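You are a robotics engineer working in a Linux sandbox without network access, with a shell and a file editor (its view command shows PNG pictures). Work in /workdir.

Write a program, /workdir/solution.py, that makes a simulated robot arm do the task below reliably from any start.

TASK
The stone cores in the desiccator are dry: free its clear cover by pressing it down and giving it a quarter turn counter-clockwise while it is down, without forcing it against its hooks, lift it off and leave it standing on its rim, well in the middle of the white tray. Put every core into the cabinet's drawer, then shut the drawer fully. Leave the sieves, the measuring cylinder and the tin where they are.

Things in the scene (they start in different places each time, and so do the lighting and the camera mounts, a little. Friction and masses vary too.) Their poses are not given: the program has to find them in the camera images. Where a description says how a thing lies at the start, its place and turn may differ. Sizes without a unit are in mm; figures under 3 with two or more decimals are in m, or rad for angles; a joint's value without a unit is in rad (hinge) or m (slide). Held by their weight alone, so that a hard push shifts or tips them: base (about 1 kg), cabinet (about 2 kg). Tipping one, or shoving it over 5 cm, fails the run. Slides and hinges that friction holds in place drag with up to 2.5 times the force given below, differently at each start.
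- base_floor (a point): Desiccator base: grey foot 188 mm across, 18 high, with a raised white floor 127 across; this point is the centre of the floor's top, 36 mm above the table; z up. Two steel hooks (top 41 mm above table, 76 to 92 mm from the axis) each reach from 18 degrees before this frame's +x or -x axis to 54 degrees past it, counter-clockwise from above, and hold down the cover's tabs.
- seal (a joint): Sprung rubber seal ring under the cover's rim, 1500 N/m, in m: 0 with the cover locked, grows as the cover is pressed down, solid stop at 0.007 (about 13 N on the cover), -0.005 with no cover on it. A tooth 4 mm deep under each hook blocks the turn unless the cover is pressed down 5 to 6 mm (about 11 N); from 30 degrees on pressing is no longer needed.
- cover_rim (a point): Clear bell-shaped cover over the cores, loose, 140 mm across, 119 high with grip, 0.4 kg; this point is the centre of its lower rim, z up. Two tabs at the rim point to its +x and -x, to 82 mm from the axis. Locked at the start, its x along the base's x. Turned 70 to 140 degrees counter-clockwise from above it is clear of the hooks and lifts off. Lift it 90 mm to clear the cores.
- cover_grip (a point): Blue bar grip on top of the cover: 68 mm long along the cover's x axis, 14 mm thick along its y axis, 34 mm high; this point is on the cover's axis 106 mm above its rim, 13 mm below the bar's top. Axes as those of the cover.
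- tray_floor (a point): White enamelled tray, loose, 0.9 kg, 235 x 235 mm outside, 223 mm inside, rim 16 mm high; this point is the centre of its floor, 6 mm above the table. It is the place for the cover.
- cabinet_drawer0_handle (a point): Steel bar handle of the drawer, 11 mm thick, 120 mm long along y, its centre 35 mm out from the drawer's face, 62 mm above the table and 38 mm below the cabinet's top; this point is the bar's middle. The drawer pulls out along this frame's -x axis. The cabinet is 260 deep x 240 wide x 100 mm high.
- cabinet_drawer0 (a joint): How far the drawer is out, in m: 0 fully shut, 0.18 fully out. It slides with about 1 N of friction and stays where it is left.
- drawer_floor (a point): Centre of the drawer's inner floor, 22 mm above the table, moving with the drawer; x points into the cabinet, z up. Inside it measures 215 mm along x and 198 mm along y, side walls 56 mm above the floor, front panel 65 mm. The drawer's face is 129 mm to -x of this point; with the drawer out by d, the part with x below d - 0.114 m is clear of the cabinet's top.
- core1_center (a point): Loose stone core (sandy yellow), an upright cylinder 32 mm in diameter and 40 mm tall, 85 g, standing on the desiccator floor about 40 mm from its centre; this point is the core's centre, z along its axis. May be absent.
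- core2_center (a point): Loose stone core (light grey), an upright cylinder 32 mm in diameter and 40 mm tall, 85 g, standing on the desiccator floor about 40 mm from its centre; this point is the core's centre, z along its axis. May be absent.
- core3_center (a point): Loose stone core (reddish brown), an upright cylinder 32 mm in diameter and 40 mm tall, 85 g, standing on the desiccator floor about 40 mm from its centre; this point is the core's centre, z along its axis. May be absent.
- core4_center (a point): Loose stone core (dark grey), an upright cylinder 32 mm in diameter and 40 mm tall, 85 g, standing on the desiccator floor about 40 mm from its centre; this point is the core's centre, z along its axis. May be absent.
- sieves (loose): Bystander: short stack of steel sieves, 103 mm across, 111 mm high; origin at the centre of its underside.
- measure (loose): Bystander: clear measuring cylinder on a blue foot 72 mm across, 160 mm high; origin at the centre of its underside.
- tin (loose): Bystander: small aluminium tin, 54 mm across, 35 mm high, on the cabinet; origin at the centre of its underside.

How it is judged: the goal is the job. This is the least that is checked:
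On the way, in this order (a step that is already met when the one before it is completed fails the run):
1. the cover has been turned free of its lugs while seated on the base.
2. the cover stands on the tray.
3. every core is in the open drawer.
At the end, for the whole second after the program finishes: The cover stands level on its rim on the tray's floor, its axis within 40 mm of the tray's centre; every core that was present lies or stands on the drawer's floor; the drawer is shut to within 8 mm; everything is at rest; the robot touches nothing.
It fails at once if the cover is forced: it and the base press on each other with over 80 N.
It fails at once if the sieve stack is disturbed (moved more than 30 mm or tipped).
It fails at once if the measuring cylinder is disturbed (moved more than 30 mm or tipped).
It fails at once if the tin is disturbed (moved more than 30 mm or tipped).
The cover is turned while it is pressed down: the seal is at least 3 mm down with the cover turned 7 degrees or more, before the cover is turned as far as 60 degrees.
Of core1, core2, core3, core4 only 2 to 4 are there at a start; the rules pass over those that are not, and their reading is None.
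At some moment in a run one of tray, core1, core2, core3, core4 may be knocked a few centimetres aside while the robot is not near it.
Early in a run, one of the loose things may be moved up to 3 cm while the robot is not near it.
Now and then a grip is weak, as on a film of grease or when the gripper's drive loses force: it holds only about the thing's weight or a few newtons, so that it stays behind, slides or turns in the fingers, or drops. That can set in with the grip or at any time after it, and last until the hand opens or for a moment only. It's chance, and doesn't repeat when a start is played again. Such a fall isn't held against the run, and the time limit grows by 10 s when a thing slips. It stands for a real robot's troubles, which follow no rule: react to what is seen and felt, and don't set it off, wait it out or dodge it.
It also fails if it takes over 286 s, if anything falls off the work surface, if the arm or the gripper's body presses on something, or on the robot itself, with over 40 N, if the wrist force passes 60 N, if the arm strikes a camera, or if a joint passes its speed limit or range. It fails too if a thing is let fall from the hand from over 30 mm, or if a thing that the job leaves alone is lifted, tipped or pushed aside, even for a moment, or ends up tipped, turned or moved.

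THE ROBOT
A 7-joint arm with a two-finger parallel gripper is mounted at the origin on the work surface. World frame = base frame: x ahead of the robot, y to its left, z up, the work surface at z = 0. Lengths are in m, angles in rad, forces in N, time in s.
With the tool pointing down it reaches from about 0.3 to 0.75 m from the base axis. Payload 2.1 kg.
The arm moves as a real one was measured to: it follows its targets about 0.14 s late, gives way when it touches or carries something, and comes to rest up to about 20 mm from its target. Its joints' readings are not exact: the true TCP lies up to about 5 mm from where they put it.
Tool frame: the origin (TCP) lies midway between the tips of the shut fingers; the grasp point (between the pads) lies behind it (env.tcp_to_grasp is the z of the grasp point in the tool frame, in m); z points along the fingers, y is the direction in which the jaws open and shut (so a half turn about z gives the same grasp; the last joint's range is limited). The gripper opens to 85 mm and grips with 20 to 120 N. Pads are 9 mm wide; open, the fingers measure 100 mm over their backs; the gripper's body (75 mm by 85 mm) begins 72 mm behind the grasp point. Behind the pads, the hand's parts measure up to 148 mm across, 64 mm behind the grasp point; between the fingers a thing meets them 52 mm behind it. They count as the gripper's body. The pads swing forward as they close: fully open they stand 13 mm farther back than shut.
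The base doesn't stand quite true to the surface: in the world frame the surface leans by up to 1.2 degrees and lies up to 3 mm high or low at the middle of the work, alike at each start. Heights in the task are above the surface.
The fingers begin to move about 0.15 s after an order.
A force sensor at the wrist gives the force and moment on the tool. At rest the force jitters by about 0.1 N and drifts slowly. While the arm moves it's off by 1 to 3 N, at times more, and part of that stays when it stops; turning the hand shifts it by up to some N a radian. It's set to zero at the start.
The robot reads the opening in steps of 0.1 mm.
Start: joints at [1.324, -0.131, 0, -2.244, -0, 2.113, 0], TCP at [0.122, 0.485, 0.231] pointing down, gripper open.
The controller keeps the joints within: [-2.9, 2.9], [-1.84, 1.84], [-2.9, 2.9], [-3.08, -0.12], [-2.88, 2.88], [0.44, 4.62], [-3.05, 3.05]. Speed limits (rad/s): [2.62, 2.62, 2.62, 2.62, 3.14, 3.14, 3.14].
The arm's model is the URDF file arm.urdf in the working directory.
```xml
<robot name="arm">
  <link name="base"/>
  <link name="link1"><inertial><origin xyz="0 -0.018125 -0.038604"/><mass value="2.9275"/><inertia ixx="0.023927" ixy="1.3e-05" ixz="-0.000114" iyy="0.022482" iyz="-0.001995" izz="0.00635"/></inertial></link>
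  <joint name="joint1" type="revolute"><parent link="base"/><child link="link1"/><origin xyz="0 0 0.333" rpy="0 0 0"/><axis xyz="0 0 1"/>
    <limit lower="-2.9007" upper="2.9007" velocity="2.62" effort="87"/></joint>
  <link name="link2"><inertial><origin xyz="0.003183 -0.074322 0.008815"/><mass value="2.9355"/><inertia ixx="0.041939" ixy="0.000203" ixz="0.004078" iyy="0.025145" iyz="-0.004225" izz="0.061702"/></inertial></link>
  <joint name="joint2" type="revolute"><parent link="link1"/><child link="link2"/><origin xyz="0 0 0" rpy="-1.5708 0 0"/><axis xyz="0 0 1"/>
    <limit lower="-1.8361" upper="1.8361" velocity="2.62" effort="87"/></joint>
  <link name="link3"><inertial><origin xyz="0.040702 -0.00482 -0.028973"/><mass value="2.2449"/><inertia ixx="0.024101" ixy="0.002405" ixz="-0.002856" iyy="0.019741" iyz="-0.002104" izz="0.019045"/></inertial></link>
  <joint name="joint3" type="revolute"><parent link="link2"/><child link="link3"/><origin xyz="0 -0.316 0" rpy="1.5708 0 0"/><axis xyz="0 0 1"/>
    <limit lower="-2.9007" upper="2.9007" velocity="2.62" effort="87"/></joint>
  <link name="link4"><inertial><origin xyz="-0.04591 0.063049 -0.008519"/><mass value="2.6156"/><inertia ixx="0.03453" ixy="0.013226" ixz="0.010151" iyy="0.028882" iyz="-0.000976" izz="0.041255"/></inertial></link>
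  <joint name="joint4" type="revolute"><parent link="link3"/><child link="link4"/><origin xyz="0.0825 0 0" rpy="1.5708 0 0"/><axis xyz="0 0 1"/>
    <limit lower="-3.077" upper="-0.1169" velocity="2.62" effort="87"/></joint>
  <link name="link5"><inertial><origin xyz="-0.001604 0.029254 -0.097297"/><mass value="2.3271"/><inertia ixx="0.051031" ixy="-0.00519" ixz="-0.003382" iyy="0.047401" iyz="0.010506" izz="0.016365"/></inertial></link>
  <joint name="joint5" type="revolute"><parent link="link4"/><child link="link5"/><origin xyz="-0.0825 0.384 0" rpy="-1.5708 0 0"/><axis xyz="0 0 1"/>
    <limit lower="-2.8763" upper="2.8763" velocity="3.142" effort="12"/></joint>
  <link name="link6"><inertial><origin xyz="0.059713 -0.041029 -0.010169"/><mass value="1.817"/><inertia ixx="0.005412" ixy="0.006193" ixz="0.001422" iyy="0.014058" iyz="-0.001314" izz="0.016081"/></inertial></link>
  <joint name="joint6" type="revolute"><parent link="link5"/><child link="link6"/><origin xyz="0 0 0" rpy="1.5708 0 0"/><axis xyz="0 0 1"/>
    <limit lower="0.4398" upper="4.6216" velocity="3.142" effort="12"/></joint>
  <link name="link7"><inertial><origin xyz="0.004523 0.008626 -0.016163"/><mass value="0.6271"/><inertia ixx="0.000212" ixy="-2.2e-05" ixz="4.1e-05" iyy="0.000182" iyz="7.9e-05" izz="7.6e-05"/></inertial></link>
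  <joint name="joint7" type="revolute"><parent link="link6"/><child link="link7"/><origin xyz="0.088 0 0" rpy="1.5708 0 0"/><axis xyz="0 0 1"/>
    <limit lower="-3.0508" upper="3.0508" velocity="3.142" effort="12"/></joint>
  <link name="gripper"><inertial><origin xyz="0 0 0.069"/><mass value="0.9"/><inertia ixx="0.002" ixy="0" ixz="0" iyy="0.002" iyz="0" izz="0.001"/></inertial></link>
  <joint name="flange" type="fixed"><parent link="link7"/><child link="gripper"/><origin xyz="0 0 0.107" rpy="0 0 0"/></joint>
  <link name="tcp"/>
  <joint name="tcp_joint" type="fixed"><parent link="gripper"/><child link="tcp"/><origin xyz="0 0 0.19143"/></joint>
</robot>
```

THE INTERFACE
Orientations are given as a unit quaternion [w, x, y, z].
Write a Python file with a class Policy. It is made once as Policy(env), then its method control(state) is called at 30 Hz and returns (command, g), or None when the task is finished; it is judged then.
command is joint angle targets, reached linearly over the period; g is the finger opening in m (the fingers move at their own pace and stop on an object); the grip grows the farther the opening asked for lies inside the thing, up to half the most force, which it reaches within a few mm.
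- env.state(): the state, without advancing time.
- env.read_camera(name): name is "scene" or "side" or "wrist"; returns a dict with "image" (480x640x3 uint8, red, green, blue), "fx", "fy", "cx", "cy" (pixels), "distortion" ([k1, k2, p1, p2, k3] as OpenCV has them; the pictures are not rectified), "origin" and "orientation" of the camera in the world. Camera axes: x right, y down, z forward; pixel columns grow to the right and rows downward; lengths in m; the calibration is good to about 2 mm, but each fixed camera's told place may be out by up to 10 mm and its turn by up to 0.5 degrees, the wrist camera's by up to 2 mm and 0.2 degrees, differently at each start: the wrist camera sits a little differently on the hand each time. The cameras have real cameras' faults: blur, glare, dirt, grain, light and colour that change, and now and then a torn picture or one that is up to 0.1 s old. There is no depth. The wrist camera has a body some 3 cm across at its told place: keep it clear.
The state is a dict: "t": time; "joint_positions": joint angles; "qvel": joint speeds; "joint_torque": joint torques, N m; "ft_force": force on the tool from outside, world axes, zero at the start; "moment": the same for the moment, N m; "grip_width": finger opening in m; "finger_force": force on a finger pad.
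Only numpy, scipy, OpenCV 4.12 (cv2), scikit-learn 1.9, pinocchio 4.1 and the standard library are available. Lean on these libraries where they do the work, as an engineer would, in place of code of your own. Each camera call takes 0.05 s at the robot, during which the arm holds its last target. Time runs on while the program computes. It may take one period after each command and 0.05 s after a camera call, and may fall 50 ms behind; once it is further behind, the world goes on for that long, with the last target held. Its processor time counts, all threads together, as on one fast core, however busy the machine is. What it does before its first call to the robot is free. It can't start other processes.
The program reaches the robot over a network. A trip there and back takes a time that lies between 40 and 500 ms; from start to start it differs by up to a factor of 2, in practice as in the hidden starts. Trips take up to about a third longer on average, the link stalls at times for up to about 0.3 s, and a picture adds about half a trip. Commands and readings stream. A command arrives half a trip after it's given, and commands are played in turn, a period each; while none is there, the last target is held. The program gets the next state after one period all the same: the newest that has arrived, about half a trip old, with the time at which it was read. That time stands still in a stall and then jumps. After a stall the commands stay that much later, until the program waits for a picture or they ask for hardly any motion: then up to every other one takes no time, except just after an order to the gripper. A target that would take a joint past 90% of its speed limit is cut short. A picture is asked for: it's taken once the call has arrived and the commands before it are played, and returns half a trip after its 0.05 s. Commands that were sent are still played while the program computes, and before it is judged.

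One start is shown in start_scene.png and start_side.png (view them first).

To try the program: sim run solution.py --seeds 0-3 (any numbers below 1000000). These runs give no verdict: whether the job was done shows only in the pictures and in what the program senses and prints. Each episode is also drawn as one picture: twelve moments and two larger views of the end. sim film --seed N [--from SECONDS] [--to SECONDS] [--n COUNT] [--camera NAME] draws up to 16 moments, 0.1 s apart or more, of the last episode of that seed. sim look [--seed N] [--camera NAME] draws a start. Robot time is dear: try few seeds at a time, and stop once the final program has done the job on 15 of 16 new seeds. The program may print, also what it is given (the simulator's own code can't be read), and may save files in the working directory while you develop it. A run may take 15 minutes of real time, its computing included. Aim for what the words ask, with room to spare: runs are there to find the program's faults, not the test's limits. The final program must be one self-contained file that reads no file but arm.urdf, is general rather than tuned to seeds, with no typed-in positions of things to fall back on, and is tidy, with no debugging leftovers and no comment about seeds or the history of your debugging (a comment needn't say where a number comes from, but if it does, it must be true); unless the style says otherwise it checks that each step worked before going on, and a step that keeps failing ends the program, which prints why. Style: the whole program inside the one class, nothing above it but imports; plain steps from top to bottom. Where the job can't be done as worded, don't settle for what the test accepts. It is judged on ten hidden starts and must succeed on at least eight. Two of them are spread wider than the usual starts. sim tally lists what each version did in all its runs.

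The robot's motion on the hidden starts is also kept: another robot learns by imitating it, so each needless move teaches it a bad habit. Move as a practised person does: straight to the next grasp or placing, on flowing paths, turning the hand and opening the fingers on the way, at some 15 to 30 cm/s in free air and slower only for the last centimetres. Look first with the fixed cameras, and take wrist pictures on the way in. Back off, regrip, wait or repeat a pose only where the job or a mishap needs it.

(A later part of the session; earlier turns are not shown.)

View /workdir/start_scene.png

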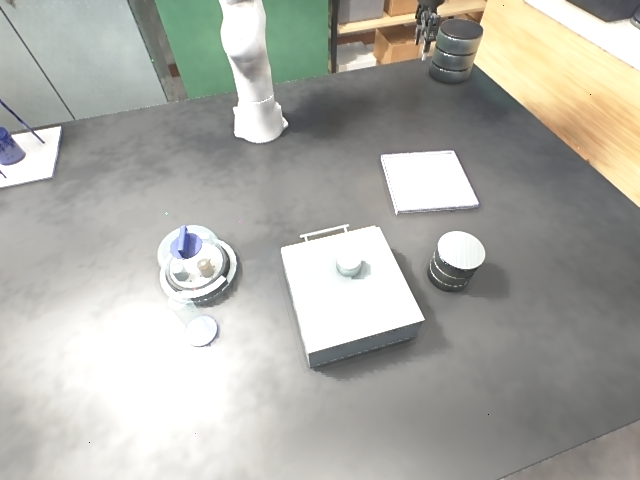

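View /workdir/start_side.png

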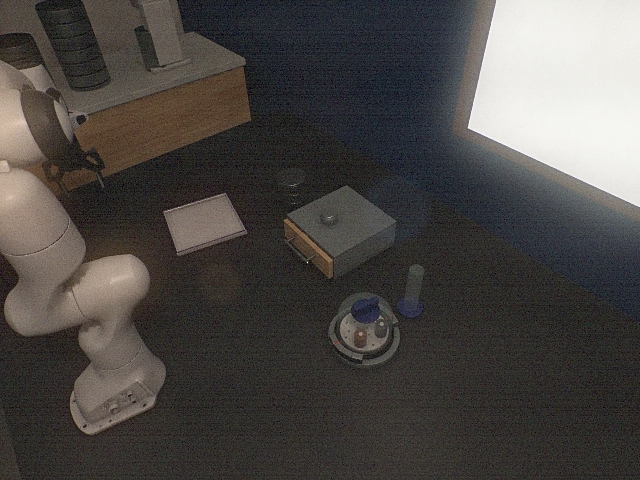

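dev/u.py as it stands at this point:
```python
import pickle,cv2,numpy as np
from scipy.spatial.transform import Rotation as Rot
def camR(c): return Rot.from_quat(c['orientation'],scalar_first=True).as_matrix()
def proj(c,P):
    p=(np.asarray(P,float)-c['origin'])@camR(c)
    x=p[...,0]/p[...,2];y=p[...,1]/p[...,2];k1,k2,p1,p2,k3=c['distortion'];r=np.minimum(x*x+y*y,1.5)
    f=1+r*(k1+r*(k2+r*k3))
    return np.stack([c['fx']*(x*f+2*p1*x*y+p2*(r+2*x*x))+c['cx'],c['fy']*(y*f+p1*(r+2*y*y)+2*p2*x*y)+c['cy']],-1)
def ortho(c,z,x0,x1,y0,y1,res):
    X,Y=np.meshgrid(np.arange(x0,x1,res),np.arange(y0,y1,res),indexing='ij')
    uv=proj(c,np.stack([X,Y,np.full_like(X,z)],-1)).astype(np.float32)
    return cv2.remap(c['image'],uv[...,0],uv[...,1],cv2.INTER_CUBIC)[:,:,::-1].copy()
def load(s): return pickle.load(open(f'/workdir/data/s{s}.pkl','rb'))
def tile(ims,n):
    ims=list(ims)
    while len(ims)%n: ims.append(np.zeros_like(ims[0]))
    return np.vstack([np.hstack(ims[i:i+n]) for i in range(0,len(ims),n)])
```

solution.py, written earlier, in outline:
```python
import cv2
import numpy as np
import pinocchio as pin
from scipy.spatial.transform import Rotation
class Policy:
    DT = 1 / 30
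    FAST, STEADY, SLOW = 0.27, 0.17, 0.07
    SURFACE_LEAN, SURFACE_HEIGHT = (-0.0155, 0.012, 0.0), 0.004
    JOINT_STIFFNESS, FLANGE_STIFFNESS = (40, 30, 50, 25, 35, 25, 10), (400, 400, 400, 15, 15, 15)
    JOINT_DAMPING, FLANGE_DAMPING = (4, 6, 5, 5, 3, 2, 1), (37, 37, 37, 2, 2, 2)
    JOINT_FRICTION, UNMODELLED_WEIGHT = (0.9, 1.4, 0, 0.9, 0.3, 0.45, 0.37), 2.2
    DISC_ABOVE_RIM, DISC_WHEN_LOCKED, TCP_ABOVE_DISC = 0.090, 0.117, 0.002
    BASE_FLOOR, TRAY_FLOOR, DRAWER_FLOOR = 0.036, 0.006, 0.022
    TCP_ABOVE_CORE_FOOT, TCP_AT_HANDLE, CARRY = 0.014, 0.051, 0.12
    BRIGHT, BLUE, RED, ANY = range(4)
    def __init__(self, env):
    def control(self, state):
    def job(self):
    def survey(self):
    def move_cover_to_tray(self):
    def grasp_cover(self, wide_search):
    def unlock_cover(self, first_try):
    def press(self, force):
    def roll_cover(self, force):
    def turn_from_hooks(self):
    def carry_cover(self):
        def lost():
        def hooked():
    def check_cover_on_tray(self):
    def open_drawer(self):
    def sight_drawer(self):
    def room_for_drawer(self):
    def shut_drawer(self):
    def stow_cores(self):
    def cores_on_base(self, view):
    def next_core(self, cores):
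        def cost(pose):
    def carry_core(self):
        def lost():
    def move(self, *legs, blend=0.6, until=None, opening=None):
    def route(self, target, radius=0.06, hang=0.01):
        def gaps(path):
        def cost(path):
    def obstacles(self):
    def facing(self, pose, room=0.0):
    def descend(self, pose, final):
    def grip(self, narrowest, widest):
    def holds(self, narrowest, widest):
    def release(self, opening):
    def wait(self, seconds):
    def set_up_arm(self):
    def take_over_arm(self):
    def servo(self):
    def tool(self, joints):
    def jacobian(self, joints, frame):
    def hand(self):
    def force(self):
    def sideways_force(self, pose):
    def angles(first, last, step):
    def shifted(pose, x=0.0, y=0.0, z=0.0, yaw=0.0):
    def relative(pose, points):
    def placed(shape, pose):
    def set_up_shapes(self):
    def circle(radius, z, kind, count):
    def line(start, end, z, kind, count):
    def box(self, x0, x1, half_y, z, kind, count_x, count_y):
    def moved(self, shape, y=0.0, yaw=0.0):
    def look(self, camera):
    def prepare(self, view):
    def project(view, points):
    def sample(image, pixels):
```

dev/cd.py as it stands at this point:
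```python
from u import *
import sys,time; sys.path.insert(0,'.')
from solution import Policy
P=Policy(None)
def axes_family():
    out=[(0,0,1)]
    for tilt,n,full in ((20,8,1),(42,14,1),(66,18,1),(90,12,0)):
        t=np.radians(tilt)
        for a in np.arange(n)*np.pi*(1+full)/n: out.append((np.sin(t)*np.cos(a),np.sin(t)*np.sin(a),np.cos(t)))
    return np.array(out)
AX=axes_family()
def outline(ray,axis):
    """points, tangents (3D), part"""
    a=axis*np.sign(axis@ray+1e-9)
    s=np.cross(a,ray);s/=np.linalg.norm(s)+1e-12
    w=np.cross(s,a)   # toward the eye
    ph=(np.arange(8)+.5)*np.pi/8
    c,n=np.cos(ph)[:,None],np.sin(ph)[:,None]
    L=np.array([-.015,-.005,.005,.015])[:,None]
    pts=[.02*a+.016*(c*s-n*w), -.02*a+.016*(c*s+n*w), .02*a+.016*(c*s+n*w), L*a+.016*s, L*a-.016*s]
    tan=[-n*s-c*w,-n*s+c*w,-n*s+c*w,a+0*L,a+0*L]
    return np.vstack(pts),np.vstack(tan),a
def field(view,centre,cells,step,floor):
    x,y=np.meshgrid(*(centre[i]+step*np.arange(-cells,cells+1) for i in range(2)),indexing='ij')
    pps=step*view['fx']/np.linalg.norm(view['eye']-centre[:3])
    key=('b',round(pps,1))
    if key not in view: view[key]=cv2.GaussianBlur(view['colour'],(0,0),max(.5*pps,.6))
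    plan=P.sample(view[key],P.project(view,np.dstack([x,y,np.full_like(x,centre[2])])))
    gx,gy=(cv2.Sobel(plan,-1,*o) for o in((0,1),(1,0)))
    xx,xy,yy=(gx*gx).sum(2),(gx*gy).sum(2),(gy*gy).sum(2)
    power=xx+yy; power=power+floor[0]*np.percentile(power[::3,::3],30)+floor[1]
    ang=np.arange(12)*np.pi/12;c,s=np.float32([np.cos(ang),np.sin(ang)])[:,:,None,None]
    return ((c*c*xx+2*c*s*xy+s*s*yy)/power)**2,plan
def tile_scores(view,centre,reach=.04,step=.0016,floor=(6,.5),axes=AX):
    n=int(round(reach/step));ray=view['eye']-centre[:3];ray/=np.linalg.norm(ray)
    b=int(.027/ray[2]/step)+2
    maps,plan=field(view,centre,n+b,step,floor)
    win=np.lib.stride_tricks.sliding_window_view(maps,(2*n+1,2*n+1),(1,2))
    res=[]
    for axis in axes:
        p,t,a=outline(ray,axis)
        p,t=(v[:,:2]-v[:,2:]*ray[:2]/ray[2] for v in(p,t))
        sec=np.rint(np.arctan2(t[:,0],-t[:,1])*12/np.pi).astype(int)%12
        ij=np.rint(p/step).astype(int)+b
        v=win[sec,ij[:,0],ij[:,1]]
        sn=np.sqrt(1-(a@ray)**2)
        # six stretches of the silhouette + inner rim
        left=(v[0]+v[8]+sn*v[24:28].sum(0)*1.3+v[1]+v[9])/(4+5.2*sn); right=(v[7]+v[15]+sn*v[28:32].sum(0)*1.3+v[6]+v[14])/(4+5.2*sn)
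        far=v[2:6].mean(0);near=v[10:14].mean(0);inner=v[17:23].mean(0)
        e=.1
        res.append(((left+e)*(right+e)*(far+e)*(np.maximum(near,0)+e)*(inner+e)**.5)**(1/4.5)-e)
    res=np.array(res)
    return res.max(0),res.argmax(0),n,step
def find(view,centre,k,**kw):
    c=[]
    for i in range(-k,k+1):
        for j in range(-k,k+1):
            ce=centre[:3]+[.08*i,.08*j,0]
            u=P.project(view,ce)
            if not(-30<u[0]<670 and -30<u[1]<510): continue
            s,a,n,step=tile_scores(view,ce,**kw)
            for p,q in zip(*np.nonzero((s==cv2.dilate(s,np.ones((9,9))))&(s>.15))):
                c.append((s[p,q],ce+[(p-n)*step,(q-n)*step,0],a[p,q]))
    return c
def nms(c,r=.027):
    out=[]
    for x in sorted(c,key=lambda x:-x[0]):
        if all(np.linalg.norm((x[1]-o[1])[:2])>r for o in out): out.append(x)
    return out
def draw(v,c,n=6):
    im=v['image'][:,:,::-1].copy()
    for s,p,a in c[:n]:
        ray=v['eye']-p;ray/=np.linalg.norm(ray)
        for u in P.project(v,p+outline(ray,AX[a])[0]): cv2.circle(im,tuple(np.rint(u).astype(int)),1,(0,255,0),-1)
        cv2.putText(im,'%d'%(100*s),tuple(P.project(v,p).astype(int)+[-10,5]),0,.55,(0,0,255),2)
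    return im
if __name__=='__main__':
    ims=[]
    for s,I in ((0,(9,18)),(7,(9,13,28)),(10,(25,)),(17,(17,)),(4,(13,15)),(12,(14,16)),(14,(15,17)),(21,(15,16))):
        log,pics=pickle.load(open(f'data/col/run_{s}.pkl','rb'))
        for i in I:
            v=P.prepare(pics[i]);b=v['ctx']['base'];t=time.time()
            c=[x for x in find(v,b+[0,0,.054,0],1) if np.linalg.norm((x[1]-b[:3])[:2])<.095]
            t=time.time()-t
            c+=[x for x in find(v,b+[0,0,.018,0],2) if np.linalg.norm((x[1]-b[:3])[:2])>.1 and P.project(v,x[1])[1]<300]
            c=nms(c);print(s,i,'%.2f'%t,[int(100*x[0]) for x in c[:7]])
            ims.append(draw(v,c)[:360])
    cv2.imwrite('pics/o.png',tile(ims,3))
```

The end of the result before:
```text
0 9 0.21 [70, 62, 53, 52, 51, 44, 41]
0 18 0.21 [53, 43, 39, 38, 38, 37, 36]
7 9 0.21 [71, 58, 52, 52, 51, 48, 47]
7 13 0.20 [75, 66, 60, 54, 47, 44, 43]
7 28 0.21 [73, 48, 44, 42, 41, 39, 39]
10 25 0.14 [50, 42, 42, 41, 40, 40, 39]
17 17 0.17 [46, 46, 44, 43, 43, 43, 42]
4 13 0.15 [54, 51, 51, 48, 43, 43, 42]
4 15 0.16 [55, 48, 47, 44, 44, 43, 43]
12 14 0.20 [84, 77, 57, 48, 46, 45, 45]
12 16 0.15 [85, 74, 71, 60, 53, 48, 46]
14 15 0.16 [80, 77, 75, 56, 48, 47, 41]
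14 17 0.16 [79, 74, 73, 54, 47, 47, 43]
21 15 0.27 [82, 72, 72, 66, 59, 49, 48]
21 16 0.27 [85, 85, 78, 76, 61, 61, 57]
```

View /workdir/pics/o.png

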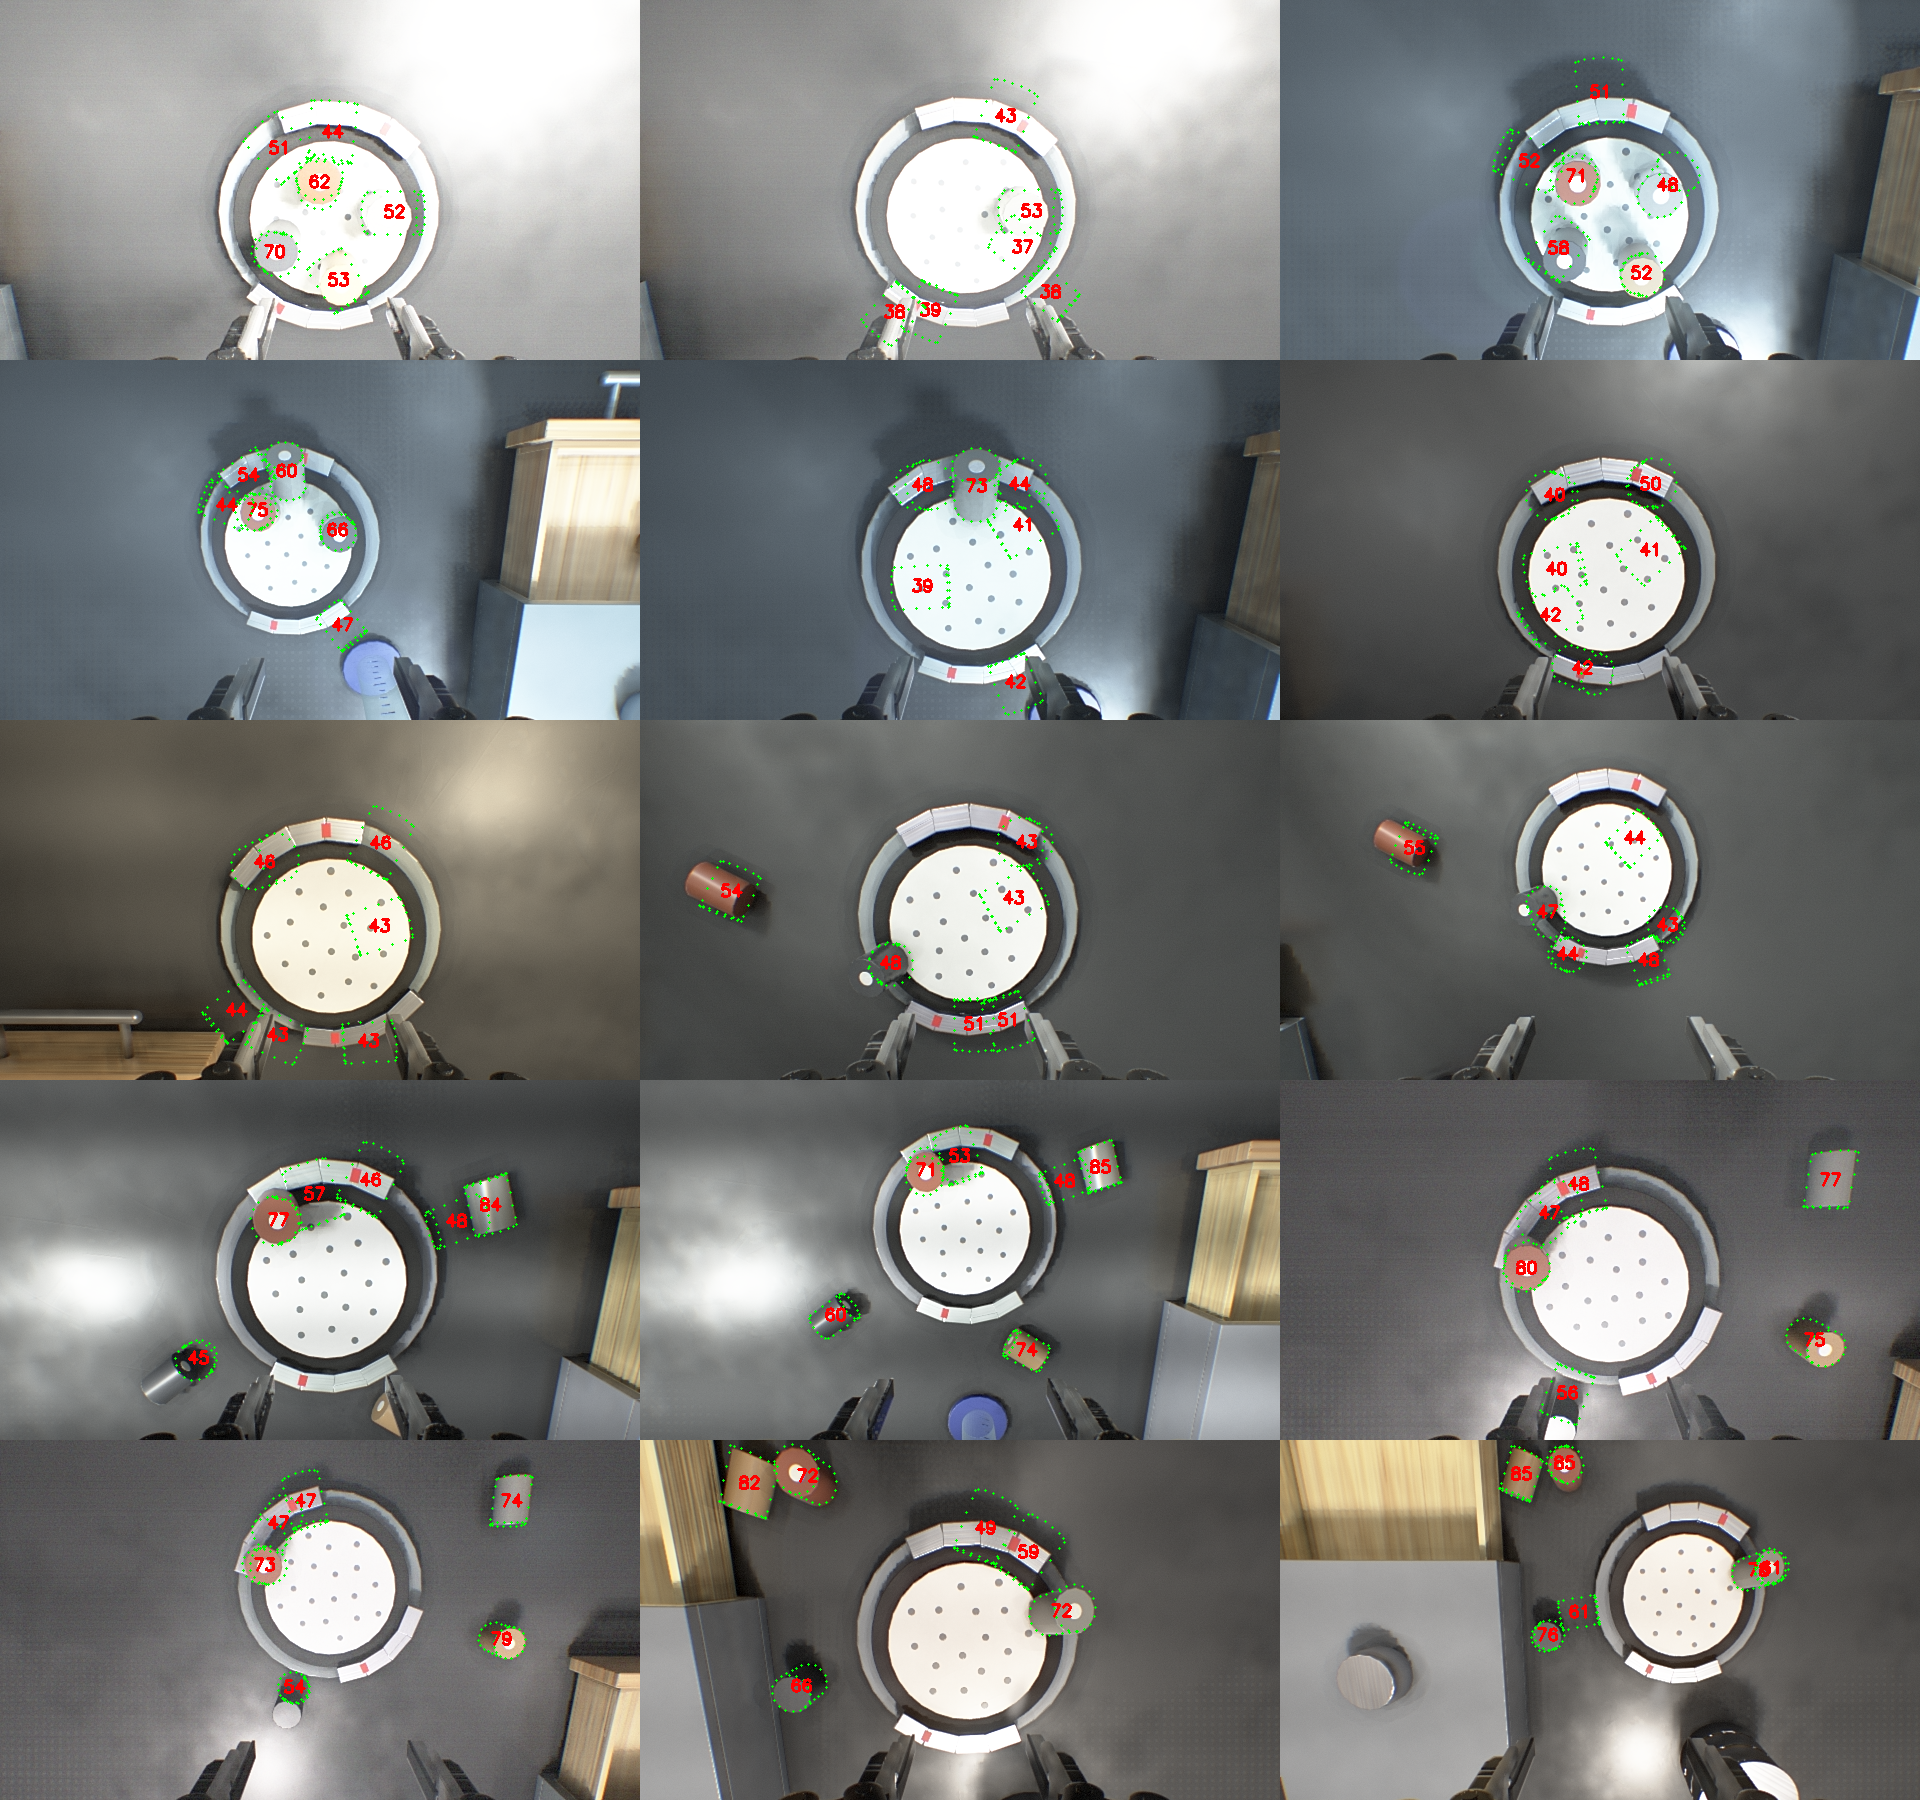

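```bash
cd /workdir && cat > dev/cd.py <<'E'
from u import *
import sys,time; sys.path.insert(0,'.')
from solution import Policy
P=Policy(None)
def axes_family():
    out=[(0,0,1)]
    for tilt,n,full in ((20,8,1),(42,14,1),(66,18,1),(90,16,0)):
        t=np.radians(tilt)
        for a in np.arange(n)*np.pi*(1+full)/n: out.append((np.sin(t)*np.cos(a),np.sin(t)*np.sin(a),np.cos(t)))
    return np.array(out)
AX=axes_family()
def outline(ray,axis):
    a=axis*np.sign(axis@ray+1e-9)
    s=np.cross(a,ray);s/=np.linalg.norm(s)+1e-12
    w=np.cross(s,a)
    ph=(np.arange(8)+.5)*np.pi/8
    c,n=np.cos(ph)[:,None],np.sin(ph)[:,None]
    L=np.array([-.015,-.005,.005,.015])[:,None]
    pts=[.02*a+.016*(c*s-n*w), -.02*a+.016*(c*s+n*w), .02*a+.016*(c*s+n*w), L*a+.016*s, L*a-.016*s]
    tan=[-n*s-c*w,-n*s+c*w,-n*s+c*w,a+0*L,a+0*L]
    return np.vstack(pts),np.vstack(tan),a,s,w
def field(view,centre,cells,step,floor):
    x,y=np.meshgrid(*(centre[i]+step*np.arange(-cells,cells+1) for i in range(2)),indexing='ij')
    pps=step*view['fx']/np.linalg.norm(view['eye']-centre[:3])
    key=('b',round(pps,1))
    if key not in view: view[key]=cv2.GaussianBlur(view['colour'],(0,0),max(.5*pps,.6))
    plan=P.sample(view[key],P.project(view,np.dstack([x,y,np.full_like(x,centre[2])])))
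    gx,gy=(cv2.Sobel(plan,-1,*o) for o in((0,1),(1,0)))
    xx,xy,yy=(gx*gx).sum(2),(gx*gy).sum(2),(gy*gy).sum(2)
    power=xx+yy; power=power+floor[0]*np.percentile(power[::3,::3],30)+floor[1]
    ang=np.arange(12)*np.pi/12;c,s=np.float32([np.cos(ang),np.sin(ang)])[:,:,None,None]
    return ((c*c*xx+2*c*s*xy+s*s*yy)/power)**2,plan
def tile_cands(view,centre,reach=.04,step=.0016,floor=(6,.5),axes=AX,keep=150):
    n=int(round(reach/step));ray=view['eye']-centre[:3];ray/=np.linalg.norm(ray)
    b=int(.027/ray[2]/step)+2
    maps,plan=field(view,centre,n+b,step,floor)
    win=np.lib.stride_tricks.sliding_window_view(maps,(2*n+1,2*n+1),(1,2))
    res=[]
    for axis in axes:
        p,t,a,_,_=outline(ray,axis)
        p,t=(v[:,:2]-v[:,2:]*ray[:2]/ray[2] for v in(p,t))
        sec=np.rint(np.arctan2(t[:,0],-t[:,1])*12/np.pi).astype(int)%12
        ij=np.rint(p/step).astype(int)+b
        v=win[sec,ij[:,0],ij[:,1]]
        sn=np.sqrt(1-(a@ray)**2)
        wt=np.r_[np.ones(16),np.ones(8)*.6,np.ones(8)*1.3*sn]
        res.append(np.tensordot(np.float32(wt/wt.sum()),v,1))
    res=np.array(res);out=[]
    pk=np.array([r==cv2.dilate(r,np.ones((7,7))) for r in res])*res
    for f in np.argsort(-pk.ravel())[:keep]:
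        k,i,j=np.unravel_index(f,res.shape)
        out.append((res[k,i,j],centre[:3]+[(i-n)*step,(j-n)*step,0],k))
    return out
def region(view,p,axis):
    ray=view['eye']-p;ray/=np.linalg.norm(ray)
    pts,tan,a,s,w=outline(ray,axis);cs=a@ray;sn=np.sqrt(1-cs*cs)
    img=view.setdefault('sm',cv2.GaussianBlur(view['colour'],(0,0),.8)) if 'sm' not in view else view['sm']
    S=lambda q:P.sample(img,P.project(view,p+q))
    ph=np.arange(16)[:,None]*np.pi/8
    cap=S(.02*a+np.array([.009,.013])[:,None,None]*(np.cos(ph)*s+np.sin(ph)*w)).reshape(-1,3)
    ph=np.arccos(np.linspace(-.8,.8,7))[:,None]
    side=S(np.linspace(-.015,.015,7)[:,None,None]*a+.016*(np.cos(ph)*s+np.sin(ph)*w))
    ce=np.linalg.norm(cap-cap.mean(0),axis=1).mean(); se=np.linalg.norm(side-side.mean(0),axis=2).mean()
    rough=(ce*.8*cs+se*1.28*sn)/(.8*cs+1.28*sn)
    nrm=np.cross(tan,ray);nrm/=np.linalg.norm(nrm,axis=1)[:,None]+1e-9
    d=S(pts+np.array([-.003,.003])[:,None,None]*nrm);d=np.linalg.norm(d[0]-d[1],axis=1)[np.r_[0:16,24:32]]
    return rough,np.median(d),np.percentile(d,25)
def find(view,centre,k,**kw):
    c=[]
    for i in range(-k,k+1):
        for j in range(-k,k+1):
            ce=centre[:3]+[.08*i,.08*j,0]
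            u=P.project(view,ce)
            if not(-30<u[0]<670 and -30<u[1]<380): continue
            c+=tile_cands(view,ce,**kw)
    return c
def nms(c,r=.027):
    out=[]
    for x in sorted(c,key=lambda x:-x[0]):
        if all(np.linalg.norm((x[1]-o[1])[:2])>r for o in out): out.append(x)
    return out
def draw(v,c,n=6):
    im=v['image'][:,:,::-1].copy()
    for s,p,a,*_ in c[:n]:
        ray=v['eye']-p;ray/=np.linalg.norm(ray)
        for u in P.project(v,p+outline(ray,AX[a])[0]): cv2.circle(im,tuple(np.rint(u).astype(int)),1,(0,255,0),-1)
        cv2.putText(im,'%d'%(100*s),tuple(P.project(v,p).astype(int)+[-10,5]),0,.55,(0,0,255),2)
    return im
if __name__=='__main__':
    ims=[];allc=[]
    for s,I in ((0,(9,18)),(7,(9,13,28)),(10,(25,)),(17,(17,)),(4,(13,15)),(12,(14,16)),(14,(15,17)),(21,(15,16))):
        log,pics=pickle.load(open(f'data/col/run_{s}.pkl','rb'))
        for i in I:
            v=P.prepare(pics[i]);b=v['ctx']['base'];t=time.time()
            c=[x for x in find(v,b+[0,0,.054,0],1) if np.linalg.norm((x[1]-b[:3])[:2])<.095]
            c+=[x for x in find(v,b+[0,0,.018,0],3,axes=AX) if np.linalg.norm((x[1]-b[:3])[:2])>.105 and P.project(v,x[1])[1]<300 and (x[2]==0 or AX[x[2]][2]<.01)]
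            c=[x+region(v,x[1],AX[x[2]]) for x in c if x[0]>.3]
            allc.append((s,i,c))
            c=nms([(x[0]*x[4]/(x[4]+2*x[3]+.1),)+x[1:]+(x[0],) for x in c]);print(s,i,' | '.join('%d %d %.2f %.2f %.2f'%(100*x[0],100*x[6],x[3],x[4],x[5]) for x in c[:6]))
            ims.append(draw(v,c)[:360])
    cv2.imwrite('pics/o.png',tile(ims,3));pickle.dump(allc,open('data/cands.pkl','wb'))
E
python dev/cd.py
```

View /workdir/pics/o.png

```text
0 9 50 72 0.26 1.38 1.00 | 43 59 0.29 1.79 1.05 | 33 46 0.06 0.54 0.29 | 31 38 0.05 0.84 0.04 | 27 45 0.25 0.92 0.20 | 25 54 1.31 2.37 0.07
0 18 31 43 0.06 0.59 0.19 | 23 47 0.93 1.92 0.11 | 22 42 0.61 1.47 0.66 | 22 33 0.04 0.34 0.00 | 21 40 0.97 2.32 0.59 | 18 30 0.03 0.23 0.02
7 9 52 63 0.15 1.77 1.43 | 44 54 0.26 2.68 0.46 | 40 54 0.28 1.81 0.49 | 38 47 0.18 2.00 0.13 | 34 46 0.12 1.00 0.68 | 30 51 0.58 1.77 1.04
7 13 61 69 0.11 2.46 2.36 | 58 69 0.20 2.76 2.20 | 46 60 0.14 1.27 0.82 | 40 50 0.22 2.32 0.75 | 38 52 0.42 2.47 0.98 | 33 39 0.09 1.79 0.01
7 28 56 70 0.22 2.18 1.45 | 34 43 0.14 1.49 0.03 | 33 47 0.27 1.47 0.12 | 32 37 0.05 1.39 0.02 | 29 41 0.38 2.06 0.08 | 29 49 0.99 2.93 1.14
10 25 32 44 0.24 1.55 0.03 | 30 37 0.14 1.77 0.03 | 28 35 0.15 1.66 0.02 | 28 36 0.19 1.68 0.03 | 26 33 0.19 1.84 0.02 | 23 46 2.32 4.66 0.59
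17 17 37 47 0.12 1.30 0.06 | 31 38 0.19 2.18 0.06 | 30 47 1.20 4.26 0.90 | 29 50 1.17 3.39 1.30 | 26 40 0.38 1.61 0.07 | 25 43 0.67 1.94 0.47
4 13 56 72 0.32 2.69 1.67 | 37 44 0.14 2.00 0.02 | 34 47 0.25 1.57 0.05 | 33 46 0.23 1.47 0.02 | 30 50 0.53 1.84 0.23 | 30 44 0.32 1.68 0.06
4 15 51 75 0.51 2.48 1.61 | 43 50 0.11 2.05 0.03 | 33 42 0.45 3.77 0.36 | 30 43 0.53 2.83 0.55 | 30 45 0.20 1.02 0.05 | 30 39 0.22 1.64 0.06
12 14 67 78 0.23 3.62 2.57 | 55 76 0.59 3.23 2.09 | 38 49 0.19 1.76 0.04 | 30 45 0.33 1.54 0.09 | 29 48 0.87 2.77 1.03 | 27 47 0.57 1.73 0.25
12 16 71 81 0.22 3.90 2.87 | 66 78 0.26 3.48 3.00 | 55 73 0.55 3.84 3.25 | 46 65 0.33 1.87 0.84 | 34 50 0.14 0.85 0.08 | 34 43 0.39 3.37 0.24
14 15 67 81 0.30 3.30 2.37 | 63 72 0.11 2.23 1.63 | 62 76 0.21 2.38 1.78 | 35 43 0.10 1.31 0.05 | 35 48 0.38 2.25 0.33 | 30 44 0.88 3.93 0.77
14 17 67 80 0.28 3.23 1.52 | 64 73 0.15 2.79 2.12 | 55 63 0.16 2.86 2.42 | 35 44 0.21 2.07 0.03 | 33 42 0.20 1.74 0.02 | 31 48 1.10 4.20 0.93
21 15 59 70 0.21 2.73 2.36 | 55 73 0.37 2.68 1.98 | 55 67 0.34 3.62 2.30 | 48 69 0.27 1.47 0.74 | 40 47 0.07 1.34 0.07 | 38 47 0.08 1.09 0.11
21 16 72 80 0.16 3.94 3.51 | 68 80 0.29 3.67 2.28 | 55 77 0.31 1.83 1.51 | 47 60 0.11 1.21 0.70 | 46 76 0.58 1.96 1.52 | 45 63 0.15 1.05 0.64
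```

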